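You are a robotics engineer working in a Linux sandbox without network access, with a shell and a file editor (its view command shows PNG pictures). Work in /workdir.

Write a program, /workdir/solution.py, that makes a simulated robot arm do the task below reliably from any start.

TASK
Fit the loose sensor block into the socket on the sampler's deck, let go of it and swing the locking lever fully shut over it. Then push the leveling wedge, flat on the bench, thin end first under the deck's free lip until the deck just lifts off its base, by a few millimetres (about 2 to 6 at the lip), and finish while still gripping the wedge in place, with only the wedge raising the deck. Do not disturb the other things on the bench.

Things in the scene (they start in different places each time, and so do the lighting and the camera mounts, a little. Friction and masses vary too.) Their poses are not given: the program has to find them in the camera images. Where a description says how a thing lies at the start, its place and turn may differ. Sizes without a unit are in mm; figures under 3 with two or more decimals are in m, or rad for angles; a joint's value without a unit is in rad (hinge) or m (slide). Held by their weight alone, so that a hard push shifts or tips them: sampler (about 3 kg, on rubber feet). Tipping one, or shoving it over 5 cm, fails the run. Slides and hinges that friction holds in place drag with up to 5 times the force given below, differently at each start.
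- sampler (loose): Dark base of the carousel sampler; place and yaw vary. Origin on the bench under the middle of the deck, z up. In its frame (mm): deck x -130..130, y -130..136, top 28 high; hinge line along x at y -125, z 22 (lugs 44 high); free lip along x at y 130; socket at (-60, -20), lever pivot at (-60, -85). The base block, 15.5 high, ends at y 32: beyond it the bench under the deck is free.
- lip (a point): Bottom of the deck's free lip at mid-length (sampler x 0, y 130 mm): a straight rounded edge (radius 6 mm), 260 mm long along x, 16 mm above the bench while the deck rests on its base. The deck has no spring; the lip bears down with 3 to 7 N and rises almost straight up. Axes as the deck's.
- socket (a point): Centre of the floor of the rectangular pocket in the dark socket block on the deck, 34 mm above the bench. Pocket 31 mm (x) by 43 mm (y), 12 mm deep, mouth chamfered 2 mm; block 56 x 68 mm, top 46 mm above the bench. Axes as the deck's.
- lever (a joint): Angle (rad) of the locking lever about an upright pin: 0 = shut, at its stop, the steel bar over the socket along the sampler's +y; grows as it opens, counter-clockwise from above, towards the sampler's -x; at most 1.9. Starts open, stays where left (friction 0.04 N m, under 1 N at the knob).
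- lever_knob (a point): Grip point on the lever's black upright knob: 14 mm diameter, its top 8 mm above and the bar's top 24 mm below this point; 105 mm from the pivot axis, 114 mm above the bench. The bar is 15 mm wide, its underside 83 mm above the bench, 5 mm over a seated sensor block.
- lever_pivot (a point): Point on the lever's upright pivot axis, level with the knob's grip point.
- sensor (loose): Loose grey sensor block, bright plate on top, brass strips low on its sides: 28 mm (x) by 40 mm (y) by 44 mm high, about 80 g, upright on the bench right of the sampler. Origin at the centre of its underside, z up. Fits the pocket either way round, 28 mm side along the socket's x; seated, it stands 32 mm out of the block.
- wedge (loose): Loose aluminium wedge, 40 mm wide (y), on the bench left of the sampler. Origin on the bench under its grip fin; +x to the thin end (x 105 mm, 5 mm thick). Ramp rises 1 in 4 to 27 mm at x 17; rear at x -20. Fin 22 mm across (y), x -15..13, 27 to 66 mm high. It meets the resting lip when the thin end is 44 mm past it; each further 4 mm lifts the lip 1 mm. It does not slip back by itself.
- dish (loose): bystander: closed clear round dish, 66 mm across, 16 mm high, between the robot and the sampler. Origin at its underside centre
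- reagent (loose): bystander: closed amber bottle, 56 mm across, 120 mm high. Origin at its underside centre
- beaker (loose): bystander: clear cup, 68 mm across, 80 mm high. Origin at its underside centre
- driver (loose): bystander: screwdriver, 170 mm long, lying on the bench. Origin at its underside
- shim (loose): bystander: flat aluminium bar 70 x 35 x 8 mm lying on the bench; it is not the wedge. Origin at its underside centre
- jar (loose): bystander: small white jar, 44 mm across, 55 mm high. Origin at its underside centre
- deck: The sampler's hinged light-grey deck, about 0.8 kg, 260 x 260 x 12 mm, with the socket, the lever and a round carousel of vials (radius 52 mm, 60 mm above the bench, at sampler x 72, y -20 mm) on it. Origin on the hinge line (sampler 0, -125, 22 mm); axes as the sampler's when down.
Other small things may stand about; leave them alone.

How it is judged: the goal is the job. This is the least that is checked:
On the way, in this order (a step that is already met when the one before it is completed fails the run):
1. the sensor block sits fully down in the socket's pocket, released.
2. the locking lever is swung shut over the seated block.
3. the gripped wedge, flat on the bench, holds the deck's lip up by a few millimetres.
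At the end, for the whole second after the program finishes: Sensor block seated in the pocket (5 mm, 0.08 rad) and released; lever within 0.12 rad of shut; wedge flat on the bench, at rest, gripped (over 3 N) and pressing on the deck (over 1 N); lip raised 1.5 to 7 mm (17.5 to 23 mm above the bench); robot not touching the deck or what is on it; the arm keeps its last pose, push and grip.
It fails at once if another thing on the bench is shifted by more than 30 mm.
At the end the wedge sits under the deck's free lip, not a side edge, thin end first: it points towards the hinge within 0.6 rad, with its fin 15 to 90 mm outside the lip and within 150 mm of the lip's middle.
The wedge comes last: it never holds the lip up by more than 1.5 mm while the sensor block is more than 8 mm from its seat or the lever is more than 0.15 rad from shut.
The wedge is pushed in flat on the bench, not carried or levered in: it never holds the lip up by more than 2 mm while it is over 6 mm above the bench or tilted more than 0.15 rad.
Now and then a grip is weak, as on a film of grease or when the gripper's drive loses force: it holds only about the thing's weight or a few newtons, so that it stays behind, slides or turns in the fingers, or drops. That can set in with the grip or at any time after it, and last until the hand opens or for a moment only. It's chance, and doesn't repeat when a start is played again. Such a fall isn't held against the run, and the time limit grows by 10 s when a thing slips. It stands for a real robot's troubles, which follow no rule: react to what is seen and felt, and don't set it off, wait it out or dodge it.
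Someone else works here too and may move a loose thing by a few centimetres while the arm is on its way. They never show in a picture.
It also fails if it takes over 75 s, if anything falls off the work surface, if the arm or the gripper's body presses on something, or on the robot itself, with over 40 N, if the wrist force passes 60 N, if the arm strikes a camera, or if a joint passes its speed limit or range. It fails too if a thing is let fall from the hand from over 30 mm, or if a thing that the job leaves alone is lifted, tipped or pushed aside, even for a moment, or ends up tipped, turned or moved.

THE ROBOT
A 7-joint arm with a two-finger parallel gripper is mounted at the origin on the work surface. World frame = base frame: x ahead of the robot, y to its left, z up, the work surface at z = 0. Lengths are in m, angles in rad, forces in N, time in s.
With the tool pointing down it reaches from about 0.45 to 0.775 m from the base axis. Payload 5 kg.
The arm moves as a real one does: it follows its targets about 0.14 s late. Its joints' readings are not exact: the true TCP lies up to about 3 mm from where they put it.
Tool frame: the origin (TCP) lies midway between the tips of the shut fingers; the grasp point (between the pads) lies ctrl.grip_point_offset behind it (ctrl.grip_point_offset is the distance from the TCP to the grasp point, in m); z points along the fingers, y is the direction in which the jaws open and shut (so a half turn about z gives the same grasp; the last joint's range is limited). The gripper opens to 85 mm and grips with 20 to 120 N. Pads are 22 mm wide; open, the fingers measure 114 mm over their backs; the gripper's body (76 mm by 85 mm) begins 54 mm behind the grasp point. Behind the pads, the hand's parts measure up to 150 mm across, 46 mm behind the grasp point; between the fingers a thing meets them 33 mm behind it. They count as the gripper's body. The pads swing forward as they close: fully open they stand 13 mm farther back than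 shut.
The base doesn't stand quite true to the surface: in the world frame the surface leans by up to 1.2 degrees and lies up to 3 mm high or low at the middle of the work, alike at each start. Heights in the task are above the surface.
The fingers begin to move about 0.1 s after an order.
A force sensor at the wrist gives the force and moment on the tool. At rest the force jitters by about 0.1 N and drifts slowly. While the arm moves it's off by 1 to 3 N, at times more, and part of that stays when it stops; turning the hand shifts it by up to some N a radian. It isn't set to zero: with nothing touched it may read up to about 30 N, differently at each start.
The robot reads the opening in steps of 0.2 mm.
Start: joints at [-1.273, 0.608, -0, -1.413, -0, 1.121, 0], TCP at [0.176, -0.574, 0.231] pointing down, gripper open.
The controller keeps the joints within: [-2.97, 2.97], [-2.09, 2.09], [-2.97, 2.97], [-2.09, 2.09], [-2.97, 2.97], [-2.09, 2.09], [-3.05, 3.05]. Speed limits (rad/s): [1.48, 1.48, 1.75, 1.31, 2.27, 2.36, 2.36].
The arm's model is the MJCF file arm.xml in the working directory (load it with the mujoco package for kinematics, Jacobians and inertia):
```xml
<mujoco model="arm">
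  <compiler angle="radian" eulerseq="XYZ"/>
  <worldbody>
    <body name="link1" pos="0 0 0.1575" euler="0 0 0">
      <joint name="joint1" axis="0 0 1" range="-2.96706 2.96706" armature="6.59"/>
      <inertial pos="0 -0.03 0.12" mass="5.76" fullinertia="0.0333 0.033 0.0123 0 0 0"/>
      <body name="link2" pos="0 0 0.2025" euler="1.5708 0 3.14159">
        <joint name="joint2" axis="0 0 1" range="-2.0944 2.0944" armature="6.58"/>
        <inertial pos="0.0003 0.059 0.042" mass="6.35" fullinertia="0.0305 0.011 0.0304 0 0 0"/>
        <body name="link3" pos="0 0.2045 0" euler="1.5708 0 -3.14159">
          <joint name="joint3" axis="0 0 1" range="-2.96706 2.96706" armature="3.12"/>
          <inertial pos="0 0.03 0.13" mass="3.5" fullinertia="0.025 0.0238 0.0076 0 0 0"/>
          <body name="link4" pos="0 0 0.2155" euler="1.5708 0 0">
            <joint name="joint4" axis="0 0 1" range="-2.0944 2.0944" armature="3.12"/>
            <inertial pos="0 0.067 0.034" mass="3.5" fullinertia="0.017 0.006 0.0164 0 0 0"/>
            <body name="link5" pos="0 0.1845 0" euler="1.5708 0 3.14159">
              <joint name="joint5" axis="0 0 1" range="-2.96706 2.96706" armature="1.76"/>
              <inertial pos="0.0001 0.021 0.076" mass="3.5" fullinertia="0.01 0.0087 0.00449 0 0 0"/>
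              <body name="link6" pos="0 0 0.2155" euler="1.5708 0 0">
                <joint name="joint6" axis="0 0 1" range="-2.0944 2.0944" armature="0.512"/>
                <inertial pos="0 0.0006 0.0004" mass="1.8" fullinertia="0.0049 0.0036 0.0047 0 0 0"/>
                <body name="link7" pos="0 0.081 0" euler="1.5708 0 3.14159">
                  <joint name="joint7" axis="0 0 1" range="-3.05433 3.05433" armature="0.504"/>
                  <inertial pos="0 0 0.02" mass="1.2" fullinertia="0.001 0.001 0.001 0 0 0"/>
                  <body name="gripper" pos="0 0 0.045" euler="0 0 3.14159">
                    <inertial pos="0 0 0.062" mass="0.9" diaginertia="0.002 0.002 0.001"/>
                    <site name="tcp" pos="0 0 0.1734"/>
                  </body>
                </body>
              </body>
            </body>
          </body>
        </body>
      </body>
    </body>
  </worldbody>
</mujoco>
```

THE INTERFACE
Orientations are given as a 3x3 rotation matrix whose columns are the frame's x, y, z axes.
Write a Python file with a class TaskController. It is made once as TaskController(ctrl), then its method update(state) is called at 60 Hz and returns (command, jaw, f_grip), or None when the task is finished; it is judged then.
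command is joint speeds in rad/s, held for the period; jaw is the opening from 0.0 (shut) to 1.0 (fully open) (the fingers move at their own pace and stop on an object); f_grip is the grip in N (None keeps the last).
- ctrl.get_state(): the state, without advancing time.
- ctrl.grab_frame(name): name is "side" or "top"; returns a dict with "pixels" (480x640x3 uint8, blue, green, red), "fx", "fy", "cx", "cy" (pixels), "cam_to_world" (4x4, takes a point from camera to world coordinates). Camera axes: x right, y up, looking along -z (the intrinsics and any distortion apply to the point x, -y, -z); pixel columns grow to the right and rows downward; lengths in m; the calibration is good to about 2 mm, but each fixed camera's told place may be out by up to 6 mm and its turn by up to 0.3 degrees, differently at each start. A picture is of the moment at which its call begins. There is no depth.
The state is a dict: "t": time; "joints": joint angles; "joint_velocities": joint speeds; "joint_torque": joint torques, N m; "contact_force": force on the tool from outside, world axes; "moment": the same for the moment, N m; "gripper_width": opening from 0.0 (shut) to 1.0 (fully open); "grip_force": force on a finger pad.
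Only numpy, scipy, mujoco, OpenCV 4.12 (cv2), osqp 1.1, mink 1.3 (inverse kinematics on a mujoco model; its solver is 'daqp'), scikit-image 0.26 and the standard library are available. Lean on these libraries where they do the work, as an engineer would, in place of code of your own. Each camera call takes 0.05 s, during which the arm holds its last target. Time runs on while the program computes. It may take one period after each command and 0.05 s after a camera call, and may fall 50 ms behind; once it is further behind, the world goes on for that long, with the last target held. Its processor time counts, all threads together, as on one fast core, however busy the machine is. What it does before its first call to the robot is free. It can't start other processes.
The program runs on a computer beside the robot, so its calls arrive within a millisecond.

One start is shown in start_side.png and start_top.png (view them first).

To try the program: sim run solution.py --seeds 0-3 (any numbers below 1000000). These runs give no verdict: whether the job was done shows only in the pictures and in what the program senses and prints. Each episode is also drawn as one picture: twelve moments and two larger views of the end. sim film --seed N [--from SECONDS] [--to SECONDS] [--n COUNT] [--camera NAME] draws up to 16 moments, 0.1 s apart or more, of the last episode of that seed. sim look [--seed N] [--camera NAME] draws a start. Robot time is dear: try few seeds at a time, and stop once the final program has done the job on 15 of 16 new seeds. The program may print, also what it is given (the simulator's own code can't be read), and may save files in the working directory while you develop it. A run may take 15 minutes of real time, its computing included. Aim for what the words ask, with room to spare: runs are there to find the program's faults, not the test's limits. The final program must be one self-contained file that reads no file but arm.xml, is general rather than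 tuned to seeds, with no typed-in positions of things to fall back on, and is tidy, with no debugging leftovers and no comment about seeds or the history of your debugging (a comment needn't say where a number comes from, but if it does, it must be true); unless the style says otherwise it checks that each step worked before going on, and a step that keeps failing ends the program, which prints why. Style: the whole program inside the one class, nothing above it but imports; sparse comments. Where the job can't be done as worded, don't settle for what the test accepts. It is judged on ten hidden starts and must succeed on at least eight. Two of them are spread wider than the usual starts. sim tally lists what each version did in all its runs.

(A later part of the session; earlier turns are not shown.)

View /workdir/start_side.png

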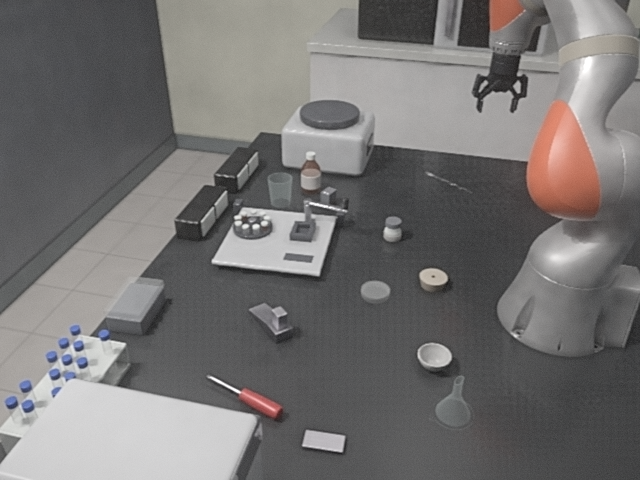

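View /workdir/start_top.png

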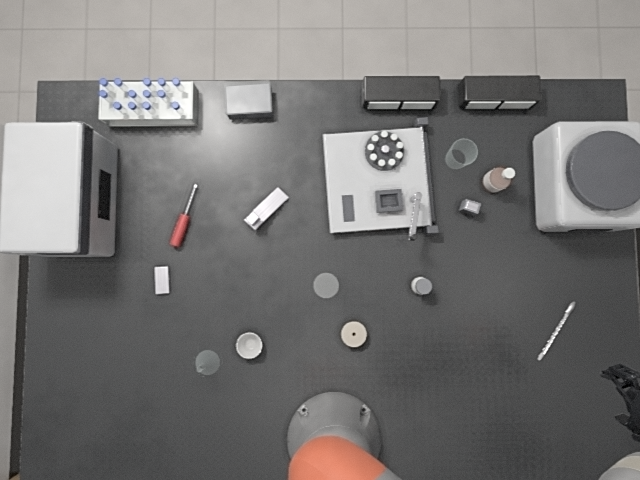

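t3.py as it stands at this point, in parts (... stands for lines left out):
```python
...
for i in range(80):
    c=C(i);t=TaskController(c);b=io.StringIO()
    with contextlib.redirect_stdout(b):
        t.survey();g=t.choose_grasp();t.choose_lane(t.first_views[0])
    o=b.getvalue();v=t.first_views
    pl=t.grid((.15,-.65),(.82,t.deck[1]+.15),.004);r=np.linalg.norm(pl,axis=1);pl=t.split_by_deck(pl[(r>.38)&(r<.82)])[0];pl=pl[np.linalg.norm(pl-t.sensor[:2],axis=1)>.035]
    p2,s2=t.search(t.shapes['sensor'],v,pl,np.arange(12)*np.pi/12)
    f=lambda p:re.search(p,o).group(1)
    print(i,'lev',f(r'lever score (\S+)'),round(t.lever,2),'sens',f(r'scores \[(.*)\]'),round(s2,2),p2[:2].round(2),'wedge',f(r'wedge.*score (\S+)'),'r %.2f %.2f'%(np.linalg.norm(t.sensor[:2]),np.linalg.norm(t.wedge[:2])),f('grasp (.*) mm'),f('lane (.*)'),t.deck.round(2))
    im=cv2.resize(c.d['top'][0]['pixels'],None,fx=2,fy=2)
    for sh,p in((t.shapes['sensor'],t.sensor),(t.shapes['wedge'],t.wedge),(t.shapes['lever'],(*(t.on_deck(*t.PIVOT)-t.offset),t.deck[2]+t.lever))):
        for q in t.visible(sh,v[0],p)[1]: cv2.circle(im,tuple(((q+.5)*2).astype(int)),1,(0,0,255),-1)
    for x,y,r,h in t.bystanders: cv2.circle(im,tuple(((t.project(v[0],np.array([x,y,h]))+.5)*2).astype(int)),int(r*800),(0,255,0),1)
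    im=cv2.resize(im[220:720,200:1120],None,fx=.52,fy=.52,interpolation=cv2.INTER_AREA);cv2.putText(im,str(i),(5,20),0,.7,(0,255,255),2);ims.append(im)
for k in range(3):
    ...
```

```bash
cd /workdir; cat > e3.py <<'E'
from ed import *
s=open('solution.py').read()
s=fn(s,'pick_sensor','''
    def pick_sensor(self):
        self.across, tips, self.opening, pitch = self.choose_grasp()
        heading, end_heading = np.array([self.sensor[2], self.deck[2]]) + (np.pi / 2, 0)[self.across]
        place = self.sensor[:2] + self.offset
        yaw, end_yaw = self.wrist_yaws(place, heading, self.on_deck(*self.SOCKET), end_heading, np.pi)
        self.sensor_yaw = end_yaw - self.deck[2]
        top = self.sensor_floor + 0.044
        yield from self.travel((*place, top + 0.03, yaw, pitch * np.cos(yaw - heading)))
        self.check_unmoved(self.sensor_shape, self.sensor, self.sensor_views)
        yield from self.straddle(top, self.sensor_floor + tips)
        yield from self.grasp(self.SENSOR_SIZE[self.across], 50.0)
        self.grip_z = self.target[2] - self.sensor_floor
        yield from self.lift(self.grip_z + 0.135)
''')
s=rep(s,"    LIFT = 0.004\n","    SENSOR_SIZE = (0.028, 0.040)\n    LIFT = 0.004\n")
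s=rep(s,"(0.028, 0.040)[self.across]","self.SENSOR_SIZE[self.across]")
s=fn(s,'rest_on_deck','''
    def rest_on_deck(self, regrip):
        """Touch the block down in front of the socket; grip afresh if it has slipped or the hand leans."""
        def spot(z):
            place = self.on_deck(self.SOCKET[0], self.SOCKET[1] + 0.069)
            return (*place, z, self.deck[2] + self.sensor_yaw, self.target[4])

        level = self.grip_z + self.DECK_Z
        near = np.linalg.norm(self.target[:2] - self.on_deck(*self.SOCKET)) < 0.09
        z = self.grip_z + (0.065 if regrip and near else 0.135)
        yield from self.move(self.at_height(z), spot(z))
        self.track_deck(self.look(("side",)))
        yield from self.move(spot(z), spot(level + 0.022))
        height = yield from self.touch_down(level)
        if height is None or height - level > 0.002 or regrip or self.grip_is_weak() or self.target[4]:
            self.grip_z = 0.018
            yield from self.regrip(self.grip_z + self.DECK_Z, upright=True)
        else:
            self.grip_z = height - self.DECK_Z
''')
s=fn(s,'regrip','''
    def regrip(self, z, upright=False):
        """Let the held thing settle where it touches and take it again at the given height."""
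        size = self.held
        yield from self.release(size + 0.012)
        if upright and self.target[4]:
            yield from self.move(np.r_[self.target[:4], 0])
        z -= self.setback(self.opening) - self.setback(size)
        if self.target[2] > z + 0.003:
            yield from self.creep((0, 0, -1), self.target[2] - z, 0.022, 4.0)
        else:
            yield from self.move(self.at_height(z))
        yield from self.grasp(size, self.grip)
''')
s=rep(s,"or self.target[4]:\n            self.grip_z","or abs(self.target[4]) > 0.01:\n            self.grip_z")
s=rep(s,"if upright and self.target[4]:","if upright:")
s=fn(s,'wedge_deck','''
    def wedge_deck(self, again):
        if self.held is not None:
            yield from self.touch_down(self.wedge_level)
            yield from self.release(0.054)
        if again:
            yield from self.stand_back(min(self.azimuth(self.deck), 0) - 0.3)
        views = self.look()
        self.track_deck(views)
        if again:
            self.find_wedge(views)
        inward = self.deck[2] - np.pi / 2
        axes = self.turn(self.deck[2])[:2, :2]
        tips = (self.wedge[:2] + [(0.105, -0.02), (0.105, 0.02)] @ self.turn(self.wedge[2])[:2, :2].T
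                - self.deck[:2]) @ axes
        in_lane = (again and abs(self.wrap(self.wedge[2] - inward)) < 0.4 and np.abs(tips[:, 0]).max() < 0.128
                   and tips[:, 1].min() < self.LIP_Y + 0.035)
        lane, skew = (0, 0) if in_lane else self.choose_lane(views[0])
        place = self.wedge[:2] + self.offset - 0.001 * self.turn(self.wedge[2])[:2, 0]
        pitch = min((0, 0.15, -0.15, 0.3, -0.3), key=lambda p: self.overreach((*place, 0.03, self.wedge[2], p)))
        yaw, end_yaw = self.wrist_yaws(place, self.wedge[2], self.on_deck(lane, 0.2), inward + skew)
        self.opening = 0.054
        yield from self.travel((*place, 0.095, yaw, pitch * np.cos(yaw - self.wedge[2])))
        self.check_unmoved(self.shapes["wedge"], self.wedge, self.wedge_views)
        yield from self.straddle(0.066, 0.034 + 0.011 * abs(pitch))
        yield from self.grasp(0.022, 80.0)
        self.wedge_level = self.target[2]
        if not in_lane:
            # A thin end under the deck must be drawn out before the wedge is lifted.
            under = np.array([tips[:, 0].max() + 0.142, self.LIP_Y + 0.018 - tips[:, 1].min()])
            if under.min() > 0:
                out = (-axes[:, 0], axes[:, 1])[under.argmin()]
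                yield from self.slide(out, under.min(), (yield from self.settle()))
            yield from self.carry_wedge(lane, skew, end_yaw - self.deck[2])
        yield from self.push_wedge()
''')
s=fn(s,'carry_wedge','''
    def carry_wedge(self, lane, skew, yaw):
        def over_lane(height):
            place = self.on_deck(*self.lane_start(lane, skew))
            return (*place, level + height, self.deck[2] + yaw, self.target[4])

        level = self.wedge_level
        yield from self.lift(level + 0.04)
        yield from self.move(over_lane(0.04))
        self.track_deck(self.look(("side",)))
        yield from self.move(over_lane(0.04), over_lane(0.028))
        self.wedge = np.r_[self.target[:2] - self.offset, self.deck[2] - np.pi / 2 + skew]
        height = yield from self.touch_down(level)
        if height is None or height - level > 0.002:
            yield from self.release(0.054)
            raise self.Setback("the wedge slipped in the fingers")
        self.wedge_level = height
        if self.grip_is_weak():
            yield from self.regrip(height)
''')
s=rep(s,"def push_wedge(self, push):","def push_wedge(self):")
s=rep(s,"""        inward = -self.turn(self.deck[2])[:2, 1]

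        def past_lip():
            return (self.tcp[:2] - self.on_deck(0, self.LIP_Y)) @ inward + 0.106
""","""        push, inward = self.turn(self.wedge[2])[:, 0], -self.turn(self.deck[2])[:2, 1]
        skew = self.wedge[2] - self.deck[2] + np.pi / 2

        def past_lip():
            depth = (self.tcp[:2] - self.on_deck(0, self.LIP_Y)) @ inward
            return (depth + 0.02 * abs(np.sin(skew))) / np.cos(skew) + 0.106
""")
s=fn(s,'choose_grasp','''
    def overreach(self, pose):
        """How far a hand pose puts the wrist outside the shell that it can reach."""
        wrist = np.array(pose[:3]) + 0.2994 * self.turn(pose[3]) @ (np.sin(pose[4]), 0, np.cos(pose[4]))
        distance = np.linalg.norm(wrist - (0, 0, 0.36))
        return max(0, 0.424 - distance, distance - 0.8)

    def choose_grasp(self):
        """Axis of the block to close on, fingertip height, opening and lean that best clear its neighbours."""
        parts = [(*self.PIVOT, 0.011, 0.095), (0.072, -0.02, 0.052, 0.06)]
        parts += [(x, y, 0.011, 0.044) for x in (-0.141, 0.141) for y in (-0.133, -0.117)]
        parts += [(self.SOCKET[0], self.SOCKET[1] + y, 0.03, self.RIM_Z) for y in (-0.008, 0.008)]
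        for reach, height in ((0.035, 0.09), (0.06, 0.09), (0.085, 0.09), (0.105, 0.122)):
            parts.append((*(self.PIVOT + reach * self.turn(self.lever)[:2, 1]), 0.008, height))
        posts = np.array([(*(self.on_deck(x, y) - self.offset), r, h) for x, y, r, h in parts] + self.bystanders)
        options = []
        for across, tips, margin, pitch in product((0, 1), (0.018, 0.028), (0.014, 0.010), (0, -0.2, 0.2, -0.4, 0.4)):
            half = self.SENSOR_SIZE[across] / 2 + margin
            # The hand in slices: half sizes across and along the jaws, and height over the tips.
            slices = ((0.012, half + 0.015, 0), (0.014, half + 0.024, 0.025), (0.02, half + 0.033, 0.04),
                      (0.02, 0.072, 0.066), (0.038, 0.043, 0.068), (0.038, 0.043, 0.095), (0.038, 0.043, 0.12))
            unit = np.c_[self.grid((-1, -1), (1, 1), 0.25), np.ones(81)]
            yaw = self.sensor[2] + (np.pi / 2, 0)[across]
            tip = np.r_[self.sensor[:2], self.sensor_floor + tips]
            hand = Rotation.from_euler("ZY", (yaw, pitch)).apply(np.vstack([unit * s for s in slices])) + tip
            beside = np.linalg.norm(hand[:, None, :2] - posts[:, :2], axis=2) - posts[:, 2]
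            room = np.maximum(beside, 3 * (hand[:, 2:] - posts[:, 3])).min()
            merit = (min(room, 0.014) - 0.002 * across - 0.2 * tips + 0.6 * margin - 0.008 * abs(pitch)
                     - 10 * self.overreach((*tip, yaw, pitch)))
            options.append((merit, room, across, tips, 2 * half, pitch))
        _, room, *grasp = max(options)
        self.say(f"grasp {grasp} with {1000 * room:.0f} mm to spare")
        return grasp

    def lane_start(self, lane, skew):
        """Place of the wedge in the sampler's frame when it points at the lip from just outside."""
        back = 0.128 + 0.02 * abs(np.tan(skew))
        return np.array([lane - back * np.sin(skew), self.LIP_Y + back * np.cos(skew)])
''')
s=rep(s,"from collections import deque\n","from collections import deque\nfrom itertools import product\n")
s=fn(s,'choose_lane','''
    def choose_lane(self, top):
        """Place along the lip, and angle to it, with free bench before it and within easy reach."""
        earlier = self.wedge_views[0]
        clutter = np.where(top["clear"], top["things"], earlier["things"] & earlier["clear"])
        clutter[self.footprint(self.shapes["wedge"], top, self.wedge)] = 0
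        strip = self.grid((-0.038, -0.05), (0.095, 0.05), 0.003)
        weight = np.interp(abs(strip[:, 1]), (0.025, 0.05), (1, 0)) * np.interp(strip[:, 0], (-0.04, -0.022), (0, 1))
        options = []
        for lane, skew in product(np.arange(-9, 10) * 0.01, (0, -0.15, 0.15, -0.3, 0.3)):
            start = self.on_deck(*self.lane_start(lane, skew))
            points = np.c_[strip, np.full(len(strip), 0.008)] @ self.turn(self.deck[2] - np.pi / 2 + skew).T
            u, v = np.clip(self.project(top, points + (*(start - self.offset), 0)).round().astype(int), 0, (639, 479)).T
            reach = np.linalg.norm(start)
            cost = clutter[v, u] @ weight + 40 * abs(lane) + 15 * abs(skew) + 1000 * max(0, reach - 0.76, 0.45 - reach)
            options.append((cost, lane, skew))
        self.say(f"lane {np.round(min(options), 2).tolist()}")
        return min(options)[1:]
''')
s=rep(s,"""        for centre, radius in self.arm_spheres():
""","""        if name == "top":
            colour = np.ptp(frame["pixels"], axis=2)
            view["things"] = (grey > cv2.medianBlur(np.uint8(grey), 61) + 22.0) | (colour > 45)
        for centre, radius in self.arm_spheres():
""")
s=fn(s,'find_sensor','''
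    def find_sensor(self, views):
        places = self.grid((0.15, -0.65), (0.82, self.deck[1] + 0.15), 0.004)
        reach = np.linalg.norm(places, axis=1)
        on_bench, on_deck = self.split_by_deck(places[(reach > 0.33) & (reach < 0.85)])
        self.bystanders = []
        rest = self.find_bystander("jar", [(0.022, 0.055)], views, on_bench, 0.24)
        searches = [(0.0, on_bench, rest)]
        if views is not self.first_views:
            # The deck is full of edges, so only those that were not there at first count on it.
            fresh = [{**new, "field": [a - b for a, b in zip(new["field"], old["field"])]}
                     for new, old in zip(views, self.first_views)]
            searches.append((self.DECK_Z, on_deck, fresh))
        found = []
        for floor, places, pictures in searches:
            shape = self.shapes["sensor"] + floor * np.eye(13)[2]
            found.append((*self.search(shape, pictures, places, np.arange(12) * np.pi / 12), floor, shape))
        pose, score, floor, shape = max(found, key=lambda f: f[1])
        self.say(f"sensor {pose.round(3)} on {floor}, scores {np.round([f[1] for f in found], 2)}")
        if score < 0.22:
            raise self.Setback("the sensor block is not in view")
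        self.sensor, self.sensor_floor, self.sensor_shape, self.sensor_views = pose, floor, shape, views
        rest = self.without(shape, self.without(self.shapes["deck"], rest, self.deck), pose)
        distance = np.linalg.norm(on_bench - pose[:2], axis=1)
        places = on_bench[(distance > 0.045) & (distance < 0.2)]
        rest = self.find_bystander("reagent", [(0.028, 0.088), (0.015, 0.12)], rest, places, 0.19)
        self.find_bystander("beaker", [(0.034, 0.08)], rest, places, 0.1)

    def find_bystander(self, name, posts, views, places, least):
        """Note a tall thing as posts (radius, height); returns the views without it."""
        pose, score = self.search(self.shapes[name], views, places, [0.0], count=4, coarse=2)
        self.say(f"{name} {score:.2f}")
        if score < least:
            return views
        self.bystanders += [(*pose[:2], *post) for post in posts]
        return self.without(self.shapes[name], views, pose)
''')
s=rep(s,"""    def visible(self""",'''    def footprint(self, shape, view, pose):
        """Mask of the pixels that a shape covers, with a small margin."""
        pixels = self.project(view, shape[:, :3] @ self.turn(pose[2]).T + (*pose[:2], 0))
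        hull = cv2.convexHull(pixels.round().astype(np.int32))
        return cv2.dilate(cv2.fillConvexPoly(np.zeros_like(view["clear"]), hull, 1), np.ones((5, 5))) > 0

    def without(self, shape, views, pose):
        masks = [~self.footprint(shape, view, pose)[..., None] for view in views]
        return [{**view, "field": [f * mask for f in view["field"]]} for view, mask in zip(views, masks)]

    def visible(self''')
s=rep(s,"places = self.split_by_deck(places[(reach > 0.38) & (reach < 0.82)])[0]","places = self.split_by_deck(places[(reach > 0.35) & (reach < 0.85)])[0]")
s=rep(s,"self.first_views, self.first_deck = views, self.deck","self.first_views = views")
s=rep(s,"""        back = self.setback(self.opening)
        yield from self.move(self.at_height(min(self.target[2], top - back + 0.004)))
""","""        back = self.setback(self.opening)
        yield from self.move(self.at_height(min(self.target[2], top - back + 0.004 + 0.011 * abs(self.target[4]))))
""")
s=rep(s,"(*pose[:2], self.TRAVEL_Z, *pose[3:]), pose)","(*pose[:2], self.TRAVEL_Z, *pose[3:]), pose)")
open('solution.py','w').write(s)
t=open('t3.py').read()
t=t.replace("t.choose_lane(t.first_views[0])","ln=t.choose_lane(t.first_views[0])")
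t=t.replace("t.deck.round(2))","f('jar (.*)'),f('reagent (.*)'),f('beaker (.*)'))").replace("round(s2,2),p2[:2].round(2),","")
t=t.replace("    for x,y,r,h in","    p=np.r_[t.on_deck(*t.lane_start(*ln))-t.offset,t.deck[2]-np.pi/2+ln[1]]\n    for q in t.visible(t.shapes['wedge'],v[0],p)[1]: cv2.circle(im,tuple(((q+.5)*2).astype(int)),1,(255,128,0),-1)\n    for x,y,r,h in")
open('t3.py','w').write(t)
E
python e3.py; OMP_NUM_THREADS=1 python t3.py | cut -d' ' -f1,5-
```

View /workdir/pics/o1.png

View /workdir/pics/o0.png

```text
0 sens 0.4 wedge 0.42 r 0.46 0.50 [0, 0.018, 0.056, 0] with 32 [0.0, 0.0, 0.0] 0.37 0.09 0.13
1 sens 0.42 wedge 0.43 r 0.45 0.53 [0, 0.028, 0.048, -0.2] with 8 [0.0, 0.0, 0.0] 0.37 0.06 0.05
2 sens 0.39 wedge 0.49 r 0.63 0.47 [0, 0.018, 0.056, 0] with 36 [0.0, 0.0, 0.0] 0.38 0.28 0.34
3 sens 0.41 wedge 0.43 r 0.44 0.53 [0, 0.018, 0.056, 0] with 18 [0.0, 0.0, 0.0] 0.39 0.08 0.09
4 sens 0.31 wedge 0.47 r 0.64 0.49 [0, 0.018, 0.056, 0] with 31 [0.0, 0.0, 0.0] 0.32 0.25 0.35
5 sens 0.38 wedge 0.45 r 0.60 0.56 [0, 0.018, 0.056, 0] with 113 [0.0, 0.0, 0.0] 0.39 0.17 0.36
6 sens 0.34 wedge 0.39 r 0.52 0.44 [0, 0.018, 0.056, 0] with 40 [0.0, 0.0, 0.0] 0.30 0.18 0.47
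7 sens 0.37 wedge 0.46 r 0.47 0.50 [0, 0.018, 0.056, 0] with 45 [0.0, 0.0, 0.0] 0.37 0.03 0.06
8 sens 0.33 wedge 0.48 r 0.64 0.48 [0, 0.018, 0.056, 0] with 66 [0.0, 0.0, 0.0] 0.33 0.30 0.33
9 sens 0.42 wedge 0.42 r 0.63 0.57 [0, 0.018, 0.056, 0] with 27 [0.0, 0.0, 0.0] 0.36 0.29 0.36
10 sens 0.39 wedge 0.42 r 0.58 0.53 [0, 0.018, 0.056, 0] with 66 [0.4, -0.01, 0.0] 0.36 0.13 0.36
11 sens 0.29 wedge 0.41 r 0.60 0.63 [0, 0.018, 0.056, 0] with 18 [0.0, 0.0, 0.0] 0.32 0.35 0.44
12 sens 0.4 wedge 0.44 r 0.57 0.63 [0, 0.018, 0.056, 0] with 67 [0.0, 0.0, 0.0] 0.32 0.10 0.16
13 sens 0.38 wedge 0.33 r 0.53 0.64 [0, 0.018, 0.056, 0] with 28 [0.0, 0.0, 0.0] 0.35 0.18 0.40
14 sens 0.31 wedge 0.45 r 0.60 0.69 [0, 0.018, 0.056, 0] with 68 [0.0, 0.0, 0.0] 0.35 0.30 0.21
15 sens 0.43 wedge 0.52 r 0.47 0.58 [0, 0.018, 0.056, 0] with 64 [0.0, 0.0, 0.0] 0.32 0.10 0.13
16 sens 0.37 wedge 0.51 r 0.66 0.56 [0, 0.018, 0.056, 0] with 76 [0.0, 0.0, 0.0] 0.32 0.12 0.24
17 sens 0.45 wedge 0.42 r 0.52 0.55 [0, 0.018, 0.056, 0] with 62 [0.0, 0.0, 0.0] 0.36 0.08 0.08
18 sens 0.34 wedge 0.42 r 0.69 0.55 [0, 0.018, 0.056, 0] with 18 [0.0, 0.0, 0.0] 0.35 0.30 0.45
19 sens 0.4 wedge 0.51 r 0.56 0.49 [0, 0.018, 0.056, 0] with 168 [0.0, 0.0, 0.0] 0.26 0.05 0.09
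20 sens 0.3 wedge 0.46 r 0.64 0.51 [0, 0.018, 0.056, 0] with 92 [0.0, 0.0, 0.0] 0.28 0.10 0.14
21 sens 0.32 wedge 0.39 r 0.67 0.60 [0, 0.018, 0.056, 0] with 12 [0.0, 0.0, 0.0] 0.34 0.17 0.31
22 sens 0.4 wedge 0.45 r 0.59 0.54 [0, 0.018, 0.056, 0] with 64 [0.0, 0.0, 0.0] 0.38 0.28 0.32
23 sens 0.35 wedge 0.47 r 0.65 0.61 [1, 0.018, 0.068, 0] with 18 [0.0, 0.0, 0.0] 0.37 0.25 0.13
24 sens 0.45 wedge 0.43 r 0.47 0.50 [0, 0.018, 0.056, 0.4] with 12 [0.0, 0.0, 0.0] 0.38 0.12 0.37
25 sens 0.35 wedge 0.42 r 0.58 0.53 [0, 0.018, 0.056, 0] with 95 [0.0, 0.0, 0.0] 0.31 0.11 0.21
26 sens 0.39 wedge 0.45 r 0.63 0.58 [1, 0.018, 0.068, 0] with 24 [0.0, 0.0, 0.0] 0.31 0.32 0.39
27 sens 0.33 wedge 0.43 r 0.69 0.57 [1, 0.018, 0.068, 0] with 18 [0.0, 0.0, 0.0] 0.39 0.30 0.26
28 sens 0.42 wedge 0.35 r 0.59 0.67 [0, 0.018, 0.056, 0] with 20 [6.38, 0.01, 0.0] 0.36 0.10 0.23
29 sens 0.36 wedge 0.38 r 0.56 0.64 [0, 0.018, 0.056, 0] with 26 [0.0, 0.0, 0.0] 0.37 0.17 0.37
30 sens 0.39 wedge 0.50 r 0.71 0.50 [0, 0.018, 0.056, -0.2] with -2 [0.0, 0.0, 0.0] 0.32 0.22 0.11
31 sens 0.32 wedge 0.44 r 0.68 0.62 [0, 0.018, 0.056, 0] with 31 [0.0, 0.0, 0.0] 0.32 0.30 0.42
32 sens 0.41 wedge 0.35 r 0.68 0.60 [1, 0.018, 0.068, -0.4] with -4 [0.0, 0.0, 0.0] 0.37 0.29 0.34
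33 sens 0.36 wedge 0.47 r 0.60 0.45 [1, 0.018, 0.068, 0] with 23 [0.0, 0.0, 0.0] 0.34 0.31 0.32
34 sens 0.37 wedge 0.35 r 0.58 0.62 [0, 0.018, 0.056, 0] with 111 [0.0, 0.0, 0.0] 0.32 0.07 0.11
35 sens 0.37 wedge 0.40 r 0.49 0.60 [0, 0.018, 0.056, 0] with 36 [0.0, 0.0, 0.0] 0.32 0.09 0.12
36 sens 0.4 wedge 0.47 r 0.55 0.43 [0, 0.018, 0.056, 0] with 75 [0.0, 0.0, 0.0] 0.36 0.14 0.28
37 sens 0.38 wedge 0.43 r 0.67 0.57 [1, 0.018, 0.068, 0] with 18 [0.0, 0.0, 0.0] 0.38 0.32 0.37
38 sens 0.38 wedge 0.48 r 0.60 0.47 [0, 0.018, 0.056, 0] with 88 [0.0, 0.0, 0.0] 0.29 0.12 0.25
39 sens 0.43 wedge 0.45 r 0.56 0.53 [0, 0.018, 0.056, 0] with 127 [0.0, 0.0, 0.0] 0.33 0.06 0.10
40 sens 0.38 wedge 0.39 r 0.59 0.53 [0, 0.018, 0.056, 0] with 93 [0.0, 0.0, 0.0] 0.37 0.11 0.16
41 sens 0.41 wedge 0.47 r 0.59 0.52 [0, 0.018, 0.056, 0] with 72 [0.0, 0.0, 0.0] 0.36 0.28 0.26
42 sens 0.39 wedge 0.48 r 0.47 0.51 [0, 0.018, 0.056, 0] with 38 [0.0, 0.0, 0.0] 0.35 0.16 0.33
43 sens 0.36 wedge 0.42 r 0.57 0.58 [0, 0.018, 0.056, 0] with 93 [0.0, 0.0, 0.0] 0.37 0.18 0.41
44 sens 0.39 wedge 0.44 r 0.62 0.53 [0, 0.018, 0.056, 0] with 18 [0.0, 0.0, 0.0] 0.37 0.31 0.41
45 sens 0.43 wedge 0.42 r 0.65 0.53 [0, 0.018, 0.056, 0] with 18 [0.0, 0.0, 0.0] 0.37 0.30 0.43
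46 sens 0.39 wedge 0.44 r 0.64 0.46 [0, 0.018, 0.056, 0] with 46 [0.0, 0.0, 0.0] 0.33 0.31 0.37
47 sens 0.38 wedge 0.47 r 0.49 0.51 [0, 0.018, 0.056, 0] with 57 [0.4, -0.01, 0.0] 0.37 0.06 0.06
48 sens 0.44 wedge 0.42 r 0.55 0.56 [0, 0.018, 0.056, 0] with 72 [0.0, 0.0, 0.0] 0.39 0.17 0.42
49 sens 0.4 wedge 0.46 r 0.62 0.45 [0, 0.018, 0.056, 0] with 25 [0.0, 0.0, 0.0] 0.38 0.30 0.32
50 sens 0.42 wedge 0.51 r 0.63 0.43 [0, 0.018, 0.056, 0] with 18 [0.0, 0.0, 0.0] 0.32 0.34 0.26
51 sens 0.44 wedge 0.43 r 0.61 0.51 [0, 0.018, 0.056, 0] with 86 [0.0, 0.0, 0.0] 0.37 0.11 0.17
52 sens 0.41 wedge 0.50 r 0.55 0.53 [0, 0.018, 0.056, 0] with 42 [0.0, 0.0, 0.0] 0.27 0.13 0.24
53 sens 0.37 wedge 0.50 r 0.63 0.58 [0, 0.018, 0.056, 0] with 103 [0.0, 0.0, 0.0] 0.31 0.23 0.09
54 sens 0.38 wedge 0.48 r 0.51 0.57 [0, 0.018, 0.056, 0] with 98 [0.0, 0.0, 0.0] 0.29 0.04 0.05
55 sens 0.38 wedge 0.47 r 0.60 0.46 [0, 0.018, 0.056, 0] with 56 [0.0, 0.0, 0.0] 0.37 0.31 0.39
56 sens 0.34 wedge 0.47 r 0.62 0.45 [0, 0.018, 0.056, 0] with 34 [0.0, 0.0, 0.0] 0.39 0.30 0.32
57 sens 0.47 wedge 0.43 r 0.56 0.56 [0, 0.018, 0.056, 0] with 99 [0.0, 0.0, 0.0] 0.38 0.10 0.14
58 sens 0.31 wedge 0.44 r 0.63 0.56 [1, 0.018, 0.068, 0] with 18 [0.0, 0.0, 0.0] 0.33 0.32 0.38
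59 sens 0.4 wedge 0.45 r 0.59 0.57 [0, 0.018, 0.056, 0] with 60 [0.0, 0.0, 0.0] 0.38 0.31 0.39
60 sens 0.38 wedge 0.50 r 0.60 0.43 [0, 0.018, 0.056, 0] with 63 [0.0, 0.0, 0.0] 0.33 0.11 0.20
61 sens 0.33 wedge 0.45 r 0.65 0.50 [0, 0.018, 0.056, 0] with 22 [0.0, 0.0, 0.0] 0.40 0.29 0.30
62 sens 0.39 wedge 0.44 r 0.50 0.47 [0, 0.018, 0.056, 0] with 44 [0.0, 0.0, 0.0] 0.33 0.10 0.10
63 sens 0.41 wedge 0.45 r 0.52 0.53 [0, 0.018, 0.056, 0] with 157 [0.0, 0.0, 0.0] 0.36 0.05 0.05
64 sens 0.42 wedge 0.45 r 0.57 0.55 [0, 0.018, 0.056, 0] with 72 [0.0, 0.0, 0.0] 0.38 0.17 0.41
65 sens 0.43 wedge 0.44 r 0.53 0.43 [0, 0.018, 0.056, 0] with 42 [0.4, -0.01, 0.0] 0.33 0.11 0.16
66 sens 0.36 wedge 0.41 r 0.65 0.50 [0, 0.018, 0.056, 0] with 18 [0.0, 0.0, 0.0] 0.38 0.33 0.18
67 sens 0.4 wedge 0.42 r 0.49 0.50 [0, 0.018, 0.056, 0] with 12 [0.0, 0.0, 0.0] 0.38 0.06 0.07
68 sens 0.4 wedge 0.53 r 0.64 0.43 [0, 0.018, 0.056, 0] with 63 [0.0, 0.0, 0.0] 0.27 0.26 0.25
69 sens 0.42 wedge 0.48 r 0.49 0.55 [0, 0.018, 0.056, 0.2] with 16 [0.0, 0.0, 0.0] 0.34 0.10 0.16
70 sens 0.26 wedge 0.44 r 0.51 0.66 [0, 0.028, 0.056, -0.4] with 2 [0.0, 0.0, 0.0] 0.27 0.10 0.17
71 sens 0.31 wedge 0.42 r 0.64 0.55 [0, 0.018, 0.056, 0.2] with 20 [0.0, 0.0, 0.0] 0.38 0.31 0.31
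72 sens 0.35 wedge 0.44 r 0.64 0.53 [0, 0.018, 0.056, 0] with 39 [0.0, 0.0, 0.0] 0.36 0.30 0.38
73 sens 0.41 wedge 0.48 r 0.63 0.54 [0, 0.018, 0.056, 0] with 59 [0.0, 0.0, 0.0] 0.36 0.26 0.14
74 sens 0.4 wedge 0.47 r 0.61 0.63 [0, 0.018, 0.056, 0] with 30 [0.0, 0.0, 0.0] 0.39 0.16 0.38
75 sens 0.34 wedge 0.43 r 0.53 0.56 [0, 0.018, 0.056, 0] with 98 [0.0, 0.0, 0.0] 0.36 0.05 0.08
76 sens 0.37 wedge 0.50 r 0.54 0.50 [0, 0.018, 0.056, 0] with 72 [0.0, 0.0, 0.0] 0.28 0.16 0.34
77 sens 0.36 wedge 0.45 r 0.63 0.65 [0, 0.018, 0.056, 0] with 54 [0.0, 0.0, 0.0] 0.37 0.11 0.15
78 sens 0.42 wedge 0.47 r 0.50 0.50 [0, 0.018, 0.056, 0] with 123 [0.0, 0.0, 0.0] 0.39 0.06 0.05
79 sens 0.38 wedge 0.46 r 0.64 0.50 [0, 0.018, 0.056, 0] with 21 [0.0, 0.0, 0.0] 0.33 0.26 0.18
```

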